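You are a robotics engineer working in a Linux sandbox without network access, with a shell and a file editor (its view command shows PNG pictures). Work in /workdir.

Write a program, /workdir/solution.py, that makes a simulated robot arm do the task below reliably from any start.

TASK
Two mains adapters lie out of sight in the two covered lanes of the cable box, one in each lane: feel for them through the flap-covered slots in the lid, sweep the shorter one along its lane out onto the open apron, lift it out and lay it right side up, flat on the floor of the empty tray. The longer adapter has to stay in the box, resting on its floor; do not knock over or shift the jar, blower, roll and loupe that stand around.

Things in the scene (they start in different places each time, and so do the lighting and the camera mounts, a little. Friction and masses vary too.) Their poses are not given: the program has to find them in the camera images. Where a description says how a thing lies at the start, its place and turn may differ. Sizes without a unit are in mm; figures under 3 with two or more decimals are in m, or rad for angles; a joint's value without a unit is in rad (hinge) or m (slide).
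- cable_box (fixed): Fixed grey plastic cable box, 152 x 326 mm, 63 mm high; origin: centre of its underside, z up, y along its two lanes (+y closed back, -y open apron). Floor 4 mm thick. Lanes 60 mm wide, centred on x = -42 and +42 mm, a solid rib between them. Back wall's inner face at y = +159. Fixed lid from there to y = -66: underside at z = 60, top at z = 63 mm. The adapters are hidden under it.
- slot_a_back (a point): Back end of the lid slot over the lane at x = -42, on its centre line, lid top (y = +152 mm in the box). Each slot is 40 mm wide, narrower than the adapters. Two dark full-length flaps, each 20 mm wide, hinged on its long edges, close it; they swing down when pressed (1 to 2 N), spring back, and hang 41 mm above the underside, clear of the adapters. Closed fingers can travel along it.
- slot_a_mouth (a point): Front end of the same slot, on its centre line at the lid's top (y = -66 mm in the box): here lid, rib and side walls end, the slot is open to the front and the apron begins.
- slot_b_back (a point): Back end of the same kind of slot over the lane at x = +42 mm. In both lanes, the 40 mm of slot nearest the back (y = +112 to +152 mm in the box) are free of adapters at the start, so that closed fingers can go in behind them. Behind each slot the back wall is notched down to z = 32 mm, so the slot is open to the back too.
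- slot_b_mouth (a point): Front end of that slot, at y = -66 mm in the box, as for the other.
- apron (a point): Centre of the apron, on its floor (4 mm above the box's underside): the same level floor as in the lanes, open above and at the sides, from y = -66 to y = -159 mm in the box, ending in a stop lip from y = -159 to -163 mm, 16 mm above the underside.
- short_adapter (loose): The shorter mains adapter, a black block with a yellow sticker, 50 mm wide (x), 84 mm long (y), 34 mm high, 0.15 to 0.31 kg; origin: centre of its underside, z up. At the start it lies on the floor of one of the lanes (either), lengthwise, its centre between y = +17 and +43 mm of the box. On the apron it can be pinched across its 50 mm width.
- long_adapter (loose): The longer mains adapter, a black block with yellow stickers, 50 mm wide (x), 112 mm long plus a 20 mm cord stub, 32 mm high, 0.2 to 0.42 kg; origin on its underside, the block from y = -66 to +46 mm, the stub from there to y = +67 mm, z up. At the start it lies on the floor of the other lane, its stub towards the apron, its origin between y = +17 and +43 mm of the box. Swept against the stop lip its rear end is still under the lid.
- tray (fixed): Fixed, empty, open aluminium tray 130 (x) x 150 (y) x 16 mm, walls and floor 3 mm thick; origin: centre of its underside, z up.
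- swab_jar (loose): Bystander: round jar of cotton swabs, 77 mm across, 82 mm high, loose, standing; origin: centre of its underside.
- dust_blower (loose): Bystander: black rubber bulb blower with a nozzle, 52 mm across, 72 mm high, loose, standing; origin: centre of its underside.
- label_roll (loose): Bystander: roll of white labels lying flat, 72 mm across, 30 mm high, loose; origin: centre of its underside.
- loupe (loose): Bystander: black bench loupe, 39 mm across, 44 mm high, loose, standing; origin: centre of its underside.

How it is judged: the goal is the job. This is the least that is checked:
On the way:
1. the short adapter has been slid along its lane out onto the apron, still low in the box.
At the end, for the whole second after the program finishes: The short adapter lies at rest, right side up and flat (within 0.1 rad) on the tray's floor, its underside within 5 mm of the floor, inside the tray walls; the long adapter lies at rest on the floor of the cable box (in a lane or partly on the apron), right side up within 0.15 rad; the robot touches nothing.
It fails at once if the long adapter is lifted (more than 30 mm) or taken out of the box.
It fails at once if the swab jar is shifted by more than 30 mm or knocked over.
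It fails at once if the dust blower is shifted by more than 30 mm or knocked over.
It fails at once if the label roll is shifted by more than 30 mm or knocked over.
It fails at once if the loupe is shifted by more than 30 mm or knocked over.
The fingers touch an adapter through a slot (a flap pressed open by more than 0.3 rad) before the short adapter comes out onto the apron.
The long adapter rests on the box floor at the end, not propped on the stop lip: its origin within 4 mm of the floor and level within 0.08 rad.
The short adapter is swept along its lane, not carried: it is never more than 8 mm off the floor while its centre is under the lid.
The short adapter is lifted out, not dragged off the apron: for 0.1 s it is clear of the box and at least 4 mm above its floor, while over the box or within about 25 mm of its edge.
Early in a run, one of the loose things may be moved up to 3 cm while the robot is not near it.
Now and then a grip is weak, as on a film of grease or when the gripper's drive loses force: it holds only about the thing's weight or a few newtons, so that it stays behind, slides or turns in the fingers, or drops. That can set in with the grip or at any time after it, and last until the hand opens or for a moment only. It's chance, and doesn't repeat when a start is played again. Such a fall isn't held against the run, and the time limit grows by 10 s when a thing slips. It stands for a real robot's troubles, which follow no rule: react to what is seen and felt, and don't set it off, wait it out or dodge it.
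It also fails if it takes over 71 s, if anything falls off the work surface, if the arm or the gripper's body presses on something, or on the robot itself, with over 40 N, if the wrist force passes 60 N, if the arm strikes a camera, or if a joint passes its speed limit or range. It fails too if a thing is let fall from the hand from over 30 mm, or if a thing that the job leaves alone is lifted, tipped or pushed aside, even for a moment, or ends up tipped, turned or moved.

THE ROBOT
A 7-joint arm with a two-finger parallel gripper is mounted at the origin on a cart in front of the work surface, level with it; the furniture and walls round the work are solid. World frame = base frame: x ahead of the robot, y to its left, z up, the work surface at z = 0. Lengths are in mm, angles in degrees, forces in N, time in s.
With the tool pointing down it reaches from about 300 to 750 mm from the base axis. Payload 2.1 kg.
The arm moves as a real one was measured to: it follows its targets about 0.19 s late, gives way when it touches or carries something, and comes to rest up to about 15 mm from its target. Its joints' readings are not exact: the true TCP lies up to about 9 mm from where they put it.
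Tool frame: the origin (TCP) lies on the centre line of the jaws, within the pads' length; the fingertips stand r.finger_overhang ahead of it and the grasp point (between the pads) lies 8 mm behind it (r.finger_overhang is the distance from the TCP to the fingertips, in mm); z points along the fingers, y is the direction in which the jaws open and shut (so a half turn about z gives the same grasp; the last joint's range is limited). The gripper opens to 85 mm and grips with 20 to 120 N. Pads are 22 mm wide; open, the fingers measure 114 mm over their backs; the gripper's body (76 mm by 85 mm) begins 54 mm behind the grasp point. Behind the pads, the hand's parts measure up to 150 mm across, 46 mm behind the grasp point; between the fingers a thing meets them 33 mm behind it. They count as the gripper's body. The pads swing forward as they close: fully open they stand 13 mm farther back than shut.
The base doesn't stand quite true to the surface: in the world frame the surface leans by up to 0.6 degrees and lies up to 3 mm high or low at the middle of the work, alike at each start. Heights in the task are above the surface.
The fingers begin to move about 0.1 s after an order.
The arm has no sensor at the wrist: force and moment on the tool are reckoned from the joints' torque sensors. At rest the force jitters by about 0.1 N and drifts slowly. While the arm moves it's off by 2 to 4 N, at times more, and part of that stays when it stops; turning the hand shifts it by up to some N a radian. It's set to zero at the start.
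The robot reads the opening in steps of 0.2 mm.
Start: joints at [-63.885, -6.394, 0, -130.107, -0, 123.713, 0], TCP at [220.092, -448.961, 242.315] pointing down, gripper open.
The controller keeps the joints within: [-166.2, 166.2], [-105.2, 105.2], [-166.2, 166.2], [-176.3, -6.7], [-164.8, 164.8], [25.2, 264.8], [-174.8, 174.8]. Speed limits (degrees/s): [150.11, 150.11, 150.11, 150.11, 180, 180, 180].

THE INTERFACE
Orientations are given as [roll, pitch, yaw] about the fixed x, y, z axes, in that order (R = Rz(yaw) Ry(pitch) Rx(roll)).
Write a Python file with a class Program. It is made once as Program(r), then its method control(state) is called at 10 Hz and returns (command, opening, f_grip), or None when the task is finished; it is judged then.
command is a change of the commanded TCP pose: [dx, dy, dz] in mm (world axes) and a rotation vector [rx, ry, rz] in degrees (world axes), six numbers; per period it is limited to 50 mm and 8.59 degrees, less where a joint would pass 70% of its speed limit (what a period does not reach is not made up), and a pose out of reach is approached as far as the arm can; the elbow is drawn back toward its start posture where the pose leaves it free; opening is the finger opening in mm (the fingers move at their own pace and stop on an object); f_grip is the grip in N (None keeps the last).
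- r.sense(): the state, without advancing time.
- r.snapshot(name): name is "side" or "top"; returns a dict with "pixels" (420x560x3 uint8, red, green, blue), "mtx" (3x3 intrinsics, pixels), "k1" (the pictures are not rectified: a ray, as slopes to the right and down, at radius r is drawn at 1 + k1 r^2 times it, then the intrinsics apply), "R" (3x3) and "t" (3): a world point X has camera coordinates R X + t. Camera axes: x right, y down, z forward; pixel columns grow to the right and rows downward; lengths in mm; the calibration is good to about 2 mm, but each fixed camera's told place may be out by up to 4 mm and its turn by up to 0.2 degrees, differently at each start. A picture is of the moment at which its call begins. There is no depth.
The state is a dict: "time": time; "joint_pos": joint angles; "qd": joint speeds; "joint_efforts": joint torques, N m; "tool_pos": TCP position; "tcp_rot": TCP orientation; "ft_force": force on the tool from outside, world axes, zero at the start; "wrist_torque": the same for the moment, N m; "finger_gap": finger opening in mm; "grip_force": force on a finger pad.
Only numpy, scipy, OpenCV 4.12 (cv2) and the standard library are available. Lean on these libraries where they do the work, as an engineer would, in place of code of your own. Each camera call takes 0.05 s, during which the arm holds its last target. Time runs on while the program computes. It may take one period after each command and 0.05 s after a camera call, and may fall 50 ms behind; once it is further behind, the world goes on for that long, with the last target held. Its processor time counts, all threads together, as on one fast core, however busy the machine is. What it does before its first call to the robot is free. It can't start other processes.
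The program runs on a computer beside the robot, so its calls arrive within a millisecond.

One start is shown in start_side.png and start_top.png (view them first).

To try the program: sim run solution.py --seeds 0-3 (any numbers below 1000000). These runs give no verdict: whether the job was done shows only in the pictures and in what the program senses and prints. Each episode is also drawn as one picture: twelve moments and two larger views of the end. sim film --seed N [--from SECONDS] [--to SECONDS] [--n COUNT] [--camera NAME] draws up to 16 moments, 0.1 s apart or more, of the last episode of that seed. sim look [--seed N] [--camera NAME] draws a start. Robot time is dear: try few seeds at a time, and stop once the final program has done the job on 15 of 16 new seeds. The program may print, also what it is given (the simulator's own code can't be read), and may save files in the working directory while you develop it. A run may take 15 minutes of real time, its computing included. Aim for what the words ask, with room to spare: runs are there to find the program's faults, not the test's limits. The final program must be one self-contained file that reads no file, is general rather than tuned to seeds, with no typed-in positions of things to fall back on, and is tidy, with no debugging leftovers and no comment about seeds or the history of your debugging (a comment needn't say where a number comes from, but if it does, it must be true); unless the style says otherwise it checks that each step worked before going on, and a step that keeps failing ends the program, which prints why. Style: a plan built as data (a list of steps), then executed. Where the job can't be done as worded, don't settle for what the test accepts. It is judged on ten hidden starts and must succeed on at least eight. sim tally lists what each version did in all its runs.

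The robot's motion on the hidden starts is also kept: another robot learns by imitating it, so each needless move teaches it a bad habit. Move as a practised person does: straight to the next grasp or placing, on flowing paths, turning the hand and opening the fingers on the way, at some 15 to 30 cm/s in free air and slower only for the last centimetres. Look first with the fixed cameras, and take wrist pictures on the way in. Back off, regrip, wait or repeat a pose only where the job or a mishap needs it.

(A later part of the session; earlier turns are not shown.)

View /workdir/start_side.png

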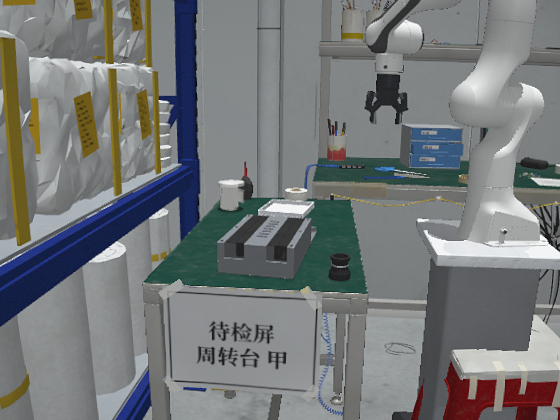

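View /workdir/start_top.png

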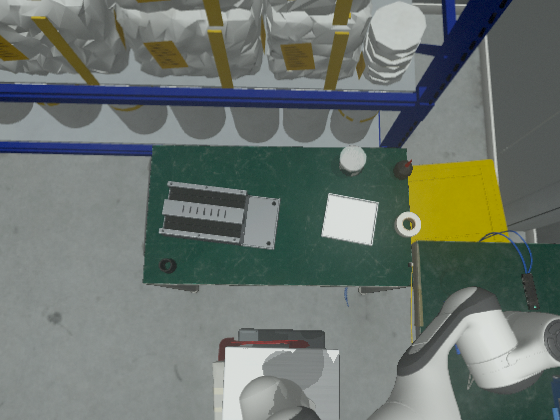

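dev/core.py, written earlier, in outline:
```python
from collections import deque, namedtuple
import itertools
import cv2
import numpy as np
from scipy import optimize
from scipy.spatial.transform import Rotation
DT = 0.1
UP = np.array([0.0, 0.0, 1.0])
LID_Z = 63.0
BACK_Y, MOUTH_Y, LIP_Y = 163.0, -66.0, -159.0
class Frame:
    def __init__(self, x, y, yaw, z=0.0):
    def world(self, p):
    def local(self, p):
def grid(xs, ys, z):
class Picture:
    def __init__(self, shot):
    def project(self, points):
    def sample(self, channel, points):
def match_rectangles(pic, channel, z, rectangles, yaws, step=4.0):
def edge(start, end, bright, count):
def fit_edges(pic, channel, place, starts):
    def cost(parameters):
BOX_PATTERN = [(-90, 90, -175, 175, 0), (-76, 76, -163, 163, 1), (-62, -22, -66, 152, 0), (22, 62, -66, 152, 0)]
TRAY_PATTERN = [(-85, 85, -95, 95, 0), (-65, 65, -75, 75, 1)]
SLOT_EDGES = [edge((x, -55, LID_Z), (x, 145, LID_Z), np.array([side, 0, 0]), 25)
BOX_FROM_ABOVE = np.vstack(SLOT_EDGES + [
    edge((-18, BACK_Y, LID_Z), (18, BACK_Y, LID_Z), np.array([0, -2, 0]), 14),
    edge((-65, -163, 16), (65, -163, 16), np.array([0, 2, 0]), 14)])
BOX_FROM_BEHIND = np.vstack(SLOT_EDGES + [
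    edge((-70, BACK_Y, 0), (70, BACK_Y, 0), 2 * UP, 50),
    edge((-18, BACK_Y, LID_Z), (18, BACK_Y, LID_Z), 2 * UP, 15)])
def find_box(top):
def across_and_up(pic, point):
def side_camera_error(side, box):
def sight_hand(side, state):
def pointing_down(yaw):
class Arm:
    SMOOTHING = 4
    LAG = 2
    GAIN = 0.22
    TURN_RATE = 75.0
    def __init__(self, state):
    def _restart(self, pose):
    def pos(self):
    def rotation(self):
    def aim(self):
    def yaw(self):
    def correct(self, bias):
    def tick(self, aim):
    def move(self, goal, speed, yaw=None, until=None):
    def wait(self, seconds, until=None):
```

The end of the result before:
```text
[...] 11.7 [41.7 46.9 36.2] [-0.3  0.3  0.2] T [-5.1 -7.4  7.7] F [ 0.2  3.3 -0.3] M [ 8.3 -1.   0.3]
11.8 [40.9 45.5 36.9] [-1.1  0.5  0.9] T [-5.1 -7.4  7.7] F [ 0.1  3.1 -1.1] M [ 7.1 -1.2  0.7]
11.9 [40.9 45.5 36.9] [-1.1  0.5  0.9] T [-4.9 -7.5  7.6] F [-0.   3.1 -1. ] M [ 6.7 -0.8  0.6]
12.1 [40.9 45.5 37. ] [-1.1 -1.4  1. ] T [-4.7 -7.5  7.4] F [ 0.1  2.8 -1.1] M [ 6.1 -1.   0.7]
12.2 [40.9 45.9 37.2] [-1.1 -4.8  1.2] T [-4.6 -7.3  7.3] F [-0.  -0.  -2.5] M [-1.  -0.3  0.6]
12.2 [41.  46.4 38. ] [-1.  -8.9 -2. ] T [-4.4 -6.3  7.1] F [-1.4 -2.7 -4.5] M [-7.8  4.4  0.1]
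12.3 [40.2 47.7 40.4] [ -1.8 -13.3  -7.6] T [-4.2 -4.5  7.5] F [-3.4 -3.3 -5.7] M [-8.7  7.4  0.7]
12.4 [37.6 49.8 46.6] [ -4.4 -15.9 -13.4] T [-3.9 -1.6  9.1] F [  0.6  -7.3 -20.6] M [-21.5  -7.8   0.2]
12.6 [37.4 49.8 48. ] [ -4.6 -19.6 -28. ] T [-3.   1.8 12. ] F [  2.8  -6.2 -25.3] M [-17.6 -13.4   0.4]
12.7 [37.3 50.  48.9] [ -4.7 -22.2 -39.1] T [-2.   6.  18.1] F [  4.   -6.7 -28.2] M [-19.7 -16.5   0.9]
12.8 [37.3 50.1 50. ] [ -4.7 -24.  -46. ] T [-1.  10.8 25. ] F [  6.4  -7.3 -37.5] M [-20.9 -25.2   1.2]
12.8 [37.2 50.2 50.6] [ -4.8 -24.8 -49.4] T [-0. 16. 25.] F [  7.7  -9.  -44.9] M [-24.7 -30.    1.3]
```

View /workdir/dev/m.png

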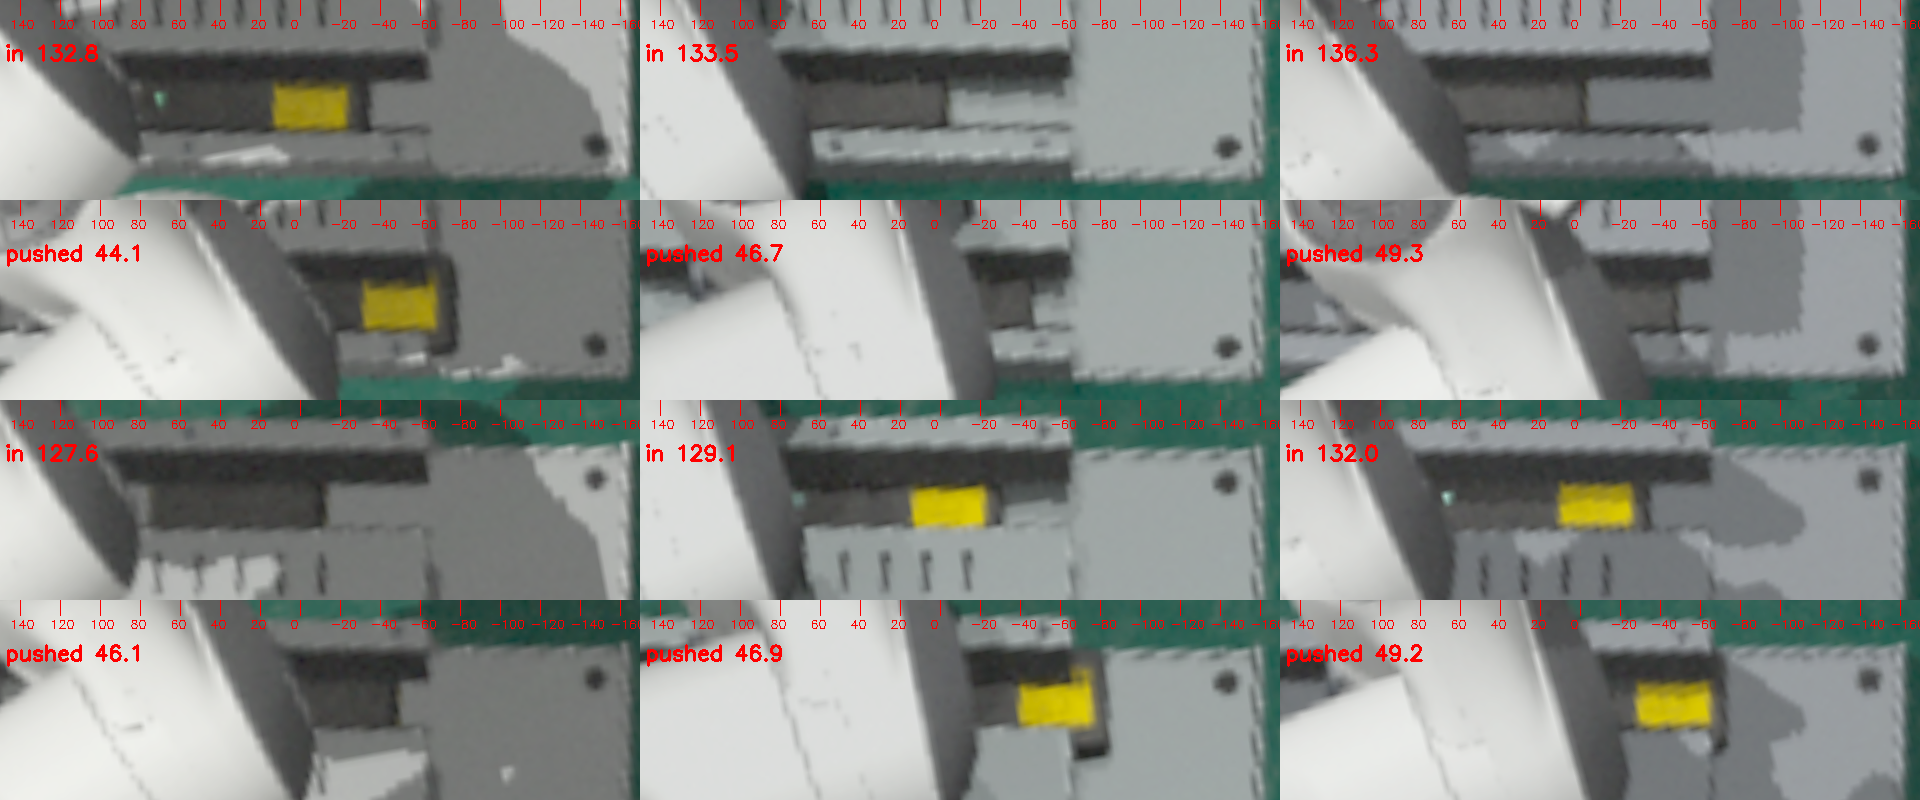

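```bash
cd /workdir; cat > dev/id.py <<'E'
import sys,pickle; sys.path.insert(0,'dev')
from core import *
np.set_printoptions(precision=2,suppress=True,linewidth=200)
DH=[(0,333,0),(0,0,-90),(0,316,90),(82.5,0,90),(-82.5,384,-90),(0,0,90),(88,0,90)]
def jac(q,tcp):
    R=np.eye(3);p=np.zeros(3);c=[]
    for (a,d,al),t in zip(DH,q):
        p=p+R[:,0]*a; R=R@Rotation.from_euler('XZ',[al,t],degrees=True).as_matrix(); p=p+R[:,2]*d
        c.append(np.r_[np.cross(R[:,2],tcp-p)*np.pi/180,R[:,2]])
    return np.array(c).T,R.T@(tcp-p)
D=[]
pose,log,_=pickle.load(open('dev/e1_0.pkl','rb'))
D.append([(st,c,y,np.zeros(3)) for st,c,y in log])
for k in range(3):
    pose,log,_=pickle.load(open(f'dev/e2_{k}.pkl','rb')); L=[];rt=np.zeros(3)
    for i in range(len(log)-2):
        st,pos,due,trim=log[i]; L.append((st,log[i+2][2][:3]-(log[i+2][1]-log[i+2][0]['tool_pos'])+trim,log[i+2][2][3],rt))
        rt=np.clip(rt+.1*(pointing_down(due[3])*Rotation.from_euler('xyz',st['tcp_rot'],degrees=True).inv()).as_rotvec(degrees=True),-3,3)
    D.append(L)
for n in (0,2):
  print()
  for i,(st,c,y,rt) in enumerate(D[n][:125 if n==0 else 70]):
    if i<3: continue
    J,off=jac(st['joint_pos'],st['tool_pos'])
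    _,c2,y2,rt2=D[n][i-2]
    e=np.r_[c2-st['tool_pos'],(Rotation.from_rotvec(rt2,degrees=True)*pointing_down(y2)*Rotation.from_euler('xyz',st['tcp_rot'],degrees=True).inv()).as_rotvec(degrees=True)]
    if i%2==0: print('%.1f'%st['time'],st['qd'].round(1),np.linalg.pinv(J)@e,st['joint_pos'][[2,4]])
print(off)
E
python3 dev/id.py
```

```text

0.5 [ 2.6 -1.1  2.7 -5.   0.   0.1 -0.9] [ 0.08 -0.9   0.05 -0.57  0.04  0.24 -0.26] [0.25 0.  ]
0.7 [  7.  -10.1   5.5 -14.4   0.    0.7  -3. ] [ 0.04 -2.06 -0.06 -1.54  0.2   0.9  -0.57] [ 1.09 -0.  ]
0.9 [ 10.8 -18.1   7.5 -22.    0.3   3.3  -4.1] [ 0.   -2.48 -0.28 -2.03  0.56  1.32 -0.9 ] [2.4 0. ]
1.1 [ 15.4 -21.5   9.5 -25.7   4.7   3.7  -4.9] [ 0.   -2.57 -0.51 -2.17  0.71  1.49 -1.12] [4.09 0.56]
1.3 [ 20.9 -22.   11.5 -25.5   8.    3.3  -4. ] [ 0.   -2.63 -0.69 -2.16  0.62  1.51 -1.22] [6.17 1.86]
1.5 [ 26.9 -20.2  13.1 -22.7  10.6   2.8  -0.8] [ 0.01 -2.65 -0.85 -2.1   0.52  1.45 -1.31] [8.63 3.72]
1.7 [ 32.3 -15.4  14.6 -17.4  12.6   3.7  -0. ] [ 0.01 -2.53 -0.91 -1.95  0.46  1.32 -1.21] [11.45  6.03]
1.9 [ 34.9  -6.9  15.7 -10.   12.5   5.9   0.8] [-0.05 -2.19 -0.71 -1.66  0.47  1.12 -0.48] [14.49  8.6 ]
2.1 [34.   0.5 16.5 -3.   9.5  7.8  7.1] [-0.02 -1.53 -0.49 -1.24  0.57  0.96 -0.01] [17.71 10.84]
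2.3 [31.   8.9 15.3  0.9  3.6 12.4  9.2] [-0.06  0.07 -0.38 -0.24  0.69  0.81  0.07] [20.96 12.22]
2.5 [24.9 19.9 13.  11.3  0.1 11.1  8.9] [-0.19  1.29 -0.27  0.85  0.65  0.51  0.13] [23.78 12.42]
2.7 [18.9 25.6  9.8 17.3 -4.5  8.6  8. ] [-0.52  1.65  0.15  1.18 -0.31  0.44  0.52] [26.07 12.3 ]
2.9 [ 15.7  25.7   4.9  18.5 -13.2   5.8   9.6] [-0.5   1.63  0.31  1.24 -0.75  0.44  0.8 ] [27.54 10.32]
3.1 [ 13.8  21.8  -0.   16.5 -13.5   2.7   7.7] [-0.33  1.45  0.32  1.21 -0.93  0.44  0.98] [28.05  7.57]
3.3 [ 9.7 15.4 -0.1 12.1 -9.2  1.   6.1] [-0.21  1.16  0.24  1.1  -1.06  0.43  1.01] [28.05  5.25]
3.5 [ 9.7  6.9 -7.   5.2 -4.1 -0.2  1.9] [-0.16  0.83  0.14  0.94 -1.15  0.45  0.96] [27.39  3.92]
3.7 [ 8.3  1.1 -9.5  0.6 -1.5  0.1  0.2] [-0.07  0.44  0.17  0.65 -1.04  0.46  1.07] [25.65  3.46]
3.9 [ 8.3  0.1 -8.6 -0.  -0.8 -0.2  0.3] [-0.01  0.44  0.23  0.63 -1.02  0.46  1.19] [23.87  3.26]
4.1 [ 7.8 -0.1 -7.8 -0.1 -0.7  0.1  0.6] [-0.02  0.49  0.22  0.63 -1.02  0.47  1.2 ] [22.25  3.1 ]
4.4 [ 3.4  0.3 -3.6 -0.1 -0.7 -0.1  0.5] [-0.03  0.5   0.2   0.63 -1.03  0.47  1.18] [20.27  2.9 ]
4.6 [ 5.5  8.8 -5.6 -0.3 -5.5 10.4  4.2] [ 0.01  0.37  0.16  0.45 -0.82  0.42  1.03] [19.32  2.34]
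4.8 [ 5.8 20.1 -7.  -4.  -9.2 21.9  6.5] [ 0.08  0.7   0.09  0.11 -0.93  0.93  1.12] [18.07  0.75]
5.0 [ 5.7 15.7 -6.6  0.  -4.2 12.6  2.5] [ 0.24  0.37 -0.04 -0.02 -1.29  1.18  1.44] [16.66 -0.77]
5.2 [ 5.6  0.4 -5.5  0.2 -0.1  0.6 -0.1] [ 0.32 -0.5  -0.05 -0.08 -1.23  0.7   1.46] [15.44 -1.04]
5.4 [ 5.3 -0.1 -5.  -0.1  0.1  0.3 -0.2] [ 0.26 -0.52 -0.07 -0.09 -1.08  0.6   1.34] [14.42 -1.04]
5.7 [ 2.4  0.  -2.4 -0.1  0.2  0.1  0.2] [ 0.23 -0.55 -0.05 -0.09 -0.88  0.57  1.2 ] [13.15 -1.04]
5.9 [ 3.7  0.1 -4.   2.1  0.2 -0.1  0.1] [ 0.22 -0.57 -0.03 -0.02 -0.78  0.33  1.12] [12.51 -1.04]
6.1 [ 4.1  0.1 -3.9  1.1 -0.   0.1 -0.1] [ 0.2  -0.62 -0.01  0.23 -0.63 -0.34  0.98] [11.71 -1.04]
6.3 [ 4.  -0.1 -3.8 -0.   0.1  0.1 -0.1] [ 0.19 -0.64  0.    0.17 -0.52 -0.34  0.9 ] [10.94 -1.04]
6.5 [ 3.5 -0.1 -3.6  0.  -0.1 -0.  -0.1] [ 0.17 -0.65  0.02  0.17 -0.42 -0.34  0.83] [10.21 -1.04]
6.8 [ 2.5  0.1 -2.4 -0.   0.1 -0.1  0.1] [ 0.16 -0.66  0.03  0.17 -0.31 -0.33  0.75] [ 9.45 -1.04]
7.0 [ 3.2  3.6 -3.1 -0.  -0.   2.7  0.1] [ 0.2   0.23 -0.02  0.06 -0.58  0.8   0.94] [ 8.85 -1.04]
7.2 [ 3.   6.6 -3.  -0.   0.1  6.1  0.1] [ 0.25  0.33 -0.1  -0.01 -0.81  1.04  1.1 ] [ 8.2  -1.04]
7.4 [ 2.9  5.4 -3.2  0.  -0.   5.5 -0.1] [ 0.33  0.18 -0.18 -0.05 -1.02  1.    1.25] [ 7.58 -1.04]
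7.6 [ 2.6  3.8 -3.   0.   0.1  5.6  0. ] [ 0.41  0.57 -0.25 -0.07 -1.19  1.26  1.37] [ 6.99 -1.04]
7.8 [ 2.6  5.2 -2.8  0.  -0.6  6.1  0.1] [ 0.51  0.87 -0.33 -0.05 -1.31  1.19  1.48] [ 6.43 -1.08]
8.0 [ 2.3  6.4 -2.4 -0.  -0.4  6.2  0.4] [ 0.57  0.99 -0.41  0.01 -1.35  1.19  1.5 ] [ 5.92 -1.18]
8.2 [ 2.   5.7 -2.  -0.1 -0.1  4.3 -0.2] [ 0.65  0.86 -0.53  0.1  -1.39  1.23  1.52] [ 5.46 -1.22]
8.4 [ 1.6 -0.1 -1.4  0.  -0.  -0.1 -0.1] [ 0.62  0.34 -0.49  0.11 -1.23  0.84  1.41] [ 5.12 -1.22]
8.6 [ 1.6  0.  -1.4 -0.1 -0.1 -0.  -0.2] [ 0.57  0.33 -0.45  0.11 -1.1   0.82  1.32] [ 4.82 -1.22]
8.9 [-0.   0.1 -0.9  0.   0.  -0.  -0.1] [ 0.55  0.33 -0.37  0.11 -0.98  0.81  1.23] [ 4.52 -1.22]
9.1 [ 0.2  0.1 -3.9  0.1 -0.  -0.1 -1.3] [-0.09  0.08 -0.4  -0.25 -0.7   0.94 -0.15] [ 4.02 -1.22]
9.3 [-0.1  0.  -4.8 -0.4 -0.1 -0.1 -5.2] [-0.43 -0.14 -0.26 -0.54 -0.27  1.07 -0.9 ] [ 3.07 -1.22]
9.5 [-3.3  0.1 -2.9 -0.7  0.1  0.5 -6.3] [-0.59 -0.31 -0.15 -0.71  0.06  1.17 -1.2 ] [ 2.31 -1.22]
9.7 [-3.9  0.  -2.3 -0.7 -0.1  0.6 -6.6] [-0.64 -0.46 -0.06 -0.8   0.28  1.17 -1.29] [ 1.8  -1.22]
9.9 [-3.9  0.  -2.1 -0.5  0.1  0.4 -6.3] [-0.69 -0.58  0.02 -0.86  0.47  1.15 -1.36] [ 1.35 -1.22]
10.2 [-1.4 -0.1 -0.1 -0.3  0.7  0.2 -3.4] [-0.69 -0.68  0.06 -0.9   0.59  1.11 -1.31] [ 0.99 -1.18]
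10.4 [-3.6 -0.2 -1.9 -0.1  0.9  0.1 -6.5] [-1.   -0.76 -0.13 -1.01  0.58  1.12 -1.68] [ 0.76 -0.96]
10.6 [-4.7 -0.  -1.9 -0.   1.   0.1 -7.1] [-0.96 -0.8  -0.11 -1.07  0.58  1.14 -1.65] [ 0.38 -0.78]
10.8 [-4.5 -0.1 -1.5 -0.1  0.8  0.  -7. ] [-0.92 -0.82 -0.09 -1.1   0.57  1.15 -1.61] [ 0.04 -0.61]
11.1 [-2.6  0.1 -0.7  0.   0.8  0.  -4.3] [-0.82 -0.81 -0.05 -1.08  0.55  1.14 -1.45] [-0.28 -0.44]
11.3 [-4.5  0.2 -1.4 -0.   0.6  0.2 -6.7] [-1.01 -0.78 -0.16 -1.04  0.55  1.12 -1.7 ] [-0.51 -0.28]
11.5 [-5.1 -0.1 -1.3 -0.   0.7  0.2 -7. ] [-0.96 -0.72 -0.12 -0.95  0.56  1.08 -1.66] [-0.81 -0.15]
11.7 [-4.9 -0.1 -1.2  0.1  0.7 -0.  -6.8] [-0.93 -0.64 -0.1  -0.81  0.56  1.03 -1.63] [-1.07 -0.02]
12.0 [-2.6 -0.2 -0.5  0.   0.9 -0.1 -4.3] [-0.83 -0.53 -0.06 -0.63  0.54  0.96 -1.46] [-1.29  0.1 ]
12.2 [-5.   0.  -1.   0.1  0.6  0.  -6.4] [-1.01 -0.41 -0.16 -0.43  0.55  0.87 -1.71] [-1.45  0.23]
12.4 [-5.4  0.1 -0.9 -0.   0.3  0.  -6.7] [-0.96 -0.25 -0.12 -0.17  0.57  0.76 -1.66] [-1.68  0.32]
12.6 [-5.3  0.  -0.7  0.3  0.3 -0.  -6.4] [-0.93 -0.07 -0.08  0.11  0.58  0.64 -1.62] [-1.87  0.4 ]
12.8 [-5.4 -0.  -1.1  0.3  0.5  0.  -6.3] [-0.91  0.14 -0.06  0.4   0.61  0.5  -1.61] [-2.04  0.47]
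13.0 [-0.2 -0.1  0.1 -0.1  2.4  0.2 -3.5] [-1.21  0.35 -0.44  0.71  0.3   0.36 -1.87] [-2.04  0.98]
13.2 [-0.6 -0.   0.   0.2  2.9 -0.1 -4.2] [-1.77  0.57 -0.96  1.06  0.04  0.21 -2.47] [-2.04  1.5 ]

0.5 [  9.   -5.9   9.4 -12.8  -0.1   2.5  -0. ] [ 0.01 -1.41  0.02 -1.16  0.2   0.83  0.32] [ 1.14 -0.  ]
0.7 [ 18.2 -16.2  15.8 -22.9   4.4   6.3   8.2] [-0.09 -2.59 -0.15 -2.27  0.46  1.27  0.37] [3.79 0.44]
0.9 [ 20.9 -18.6  15.6 -22.5   6.9   6.3   9.7] [-0.3  -2.61 -0.51 -2.33  0.52  1.38 -0.04] [7.   1.59]
1.1 [ 21.5 -13.7  14.3 -18.    7.7   7.2   9.4] [-0.27 -2.21 -0.57 -2.02  0.57  1.33 -0.09] [9.96 3.05]
1.3 [ 23.   -4.8  14.3 -10.8   6.5   8.6  11.3] [-0.16 -1.79 -0.52 -1.63  0.64  1.17 -0.05] [12.79  4.48]
1.5 [23.4  0.3 14.8 -4.2  4.   8.3 13.6] [-0.09 -1.17 -0.47 -1.15  0.73  1.03 -0.02] [15.68  5.55]
1.7 [23.1  8.3 14.5  0.4  0.  11.3 16.2] [-0.12  0.18 -0.41 -0.25  0.8   0.9  -0.02] [18.64  5.96]
1.9 [20.9 19.7 13.7 11.7  0.   9.  16.1] [-0.34  1.27 -0.25  0.91  0.25  0.49  0.18] [21.52  5.96]
2.1 [ 19.7  28.5  10.5  22.2 -13.1   4.9  19.6] [-0.48  1.84 -0.05  1.36 -0.67  0.42  0.66] [24.01  4.84]
2.3 [ 21.3  33.7   5.7  29.1 -20.5   0.4  20.5] [-0.3   2.08 -0.12  1.58 -0.84  0.38  0.84] [25.67  1.34]
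2.5 [ 24.9  35.8   0.2  33.4 -21.5   0.   17.6] [-0.02  2.12 -0.27  1.81 -0.94 -0.06  0.97] [26.27 -2.98]
2.8 [ 20.4  31.4  -0.5  30.4 -13.4  -1.1  11. ] [-0.55  0.33 -0.78  0.67 -0.23 -1.38  0.28] [26.26 -7.74]
3.0 [23.1 27.1 -8.5 26.  -9.6 -2.7  8.1] [ 0.67  1.83 -0.78  2.69 -1.35 -2.2   0.92] [ 25.26 -10.28]
3.1 [ 21.9  19.7 -11.   16.4  -4.1  -0.2   8.8] [ 0.92  1.39 -0.74  2.73 -1.27 -2.45  0.9 ] [ 23.29 -11.62]
3.4 [ 15.6  11.9 -11.2   8.6  -0.4  -0.    3.5] [ 0.87  0.92 -0.77  2.12 -1.13 -1.68  1.07] [ 21.06 -12.06]
3.5 [ 9.   4.4 -9.4  3.2  0.  -0.1 -0. ] [ 0.74  0.67 -0.63  1.59 -0.89 -0.83  1.04] [ 19.   -12.06]
3.8 [ 6.   0.  -5.7  0.8  0.1 -0.  -0.1] [ 0.53  0.61 -0.29  1.26 -0.37 -0.4   0.83] [ 17.22 -12.06]
4.0 [ 7.4  1.9 -7.1  0.1  0.1  2.   0. ] [ 0.32  0.79 -0.07  1.17  0.09  0.13  0.69] [ 15.91 -12.06]
4.2 [ 7.1  4.5 -7.7  0.1  1.6  5.6 -0.2] [0.18 0.92 0.03 1.03 0.32 0.51 0.58] [ 14.46 -11.84]
4.4 [ 6.   4.9 -6.5  0.2  2.4  8.4  0.1] [0.19 1.28 0.12 0.95 0.35 0.78 0.44] [ 13.09 -11.38]
4.6 [ 5.8  7.4 -5.2 -0.   3.1  7.6  0.1] [0.14 1.46 0.13 0.91 0.29 0.86 0.23] [ 11.91 -10.83]
4.8 [ 4.4  5.9 -4.7  0.   2.6  6.  -0. ] [-0.03  0.94  0.21  0.82  0.27  0.64 -0.12] [ 10.9  -10.25]
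5.0 [ 1.8  0.1 -2.5  0.1  3.6  1.1 -3.2] [-0.16  0.61  0.33  0.63  0.26  0.54 -0.48] [10.05 -9.55]
5.2 [ 0.6  0.1 -2.1 -0.   5.   0.8 -6.3] [-0.28  0.08  0.16 -0.09  0.08  0.71 -0.54] [ 9.61 -8.61]
5.5 [ 0.1 -0.5 -6.  -3.1  4.1  3.  -8.8] [-0.57 -0.98  0.18 -1.28  0.14  0.86 -0.72] [ 8.81 -7.74]
5.7 [-1.3 -5.1 -5.2 -7.7  4.   3.7 -8.9] [-0.81 -1.77  0.36 -2.02  0.39  0.86 -0.94] [ 7.57 -6.93]
5.8 [-3.5 -7.4 -3.2 -9.8  3.5  3.2 -8.8] [-0.9  -2.05  0.39 -2.34  0.47  0.82 -1.07] [ 6.8  -6.18]
6.0 [-3.4 -6.9 -2.7 -9.3  3.2  3.1 -8.2] [-0.91 -2.12  0.33 -2.42  0.45  0.73 -1.11] [ 6.27 -5.43]
6.2 [-3.3 -5.8 -2.6 -8.3  2.7  2.4 -7.8] [-0.93 -2.09  0.31 -2.34  0.48  0.7  -1.17] [ 5.72 -4.81]
6.5 [-2.8 -3.8 -2.4 -5.7  2.3  2.2 -6.7] [-0.94 -2.    0.3  -2.25  0.5   0.68 -1.23] [ 5.18 -4.29]
6.7 [-0.3 -1.8 -1.6 -2.4  1.5  1.2 -3.1] [-0.93 -1.87  0.28 -2.11  0.5   0.64 -1.24] [ 4.76 -3.91]
7.0 [-0.   0.2 -0.1 -0.2 -0.   0.1  0. ] [-0.9  -1.76  0.23 -2.    0.43  0.55 -1.2 ] [ 4.64 -3.71]
7.2 [ 0.4 -0.3 -0.3 -0.1  0.  -0.1 -0. ] [-0.47 -1.4   0.26 -1.5   0.35  0.37 -0.65] [ 4.63 -3.7 ]
[  0.   -0.  269.4]
```

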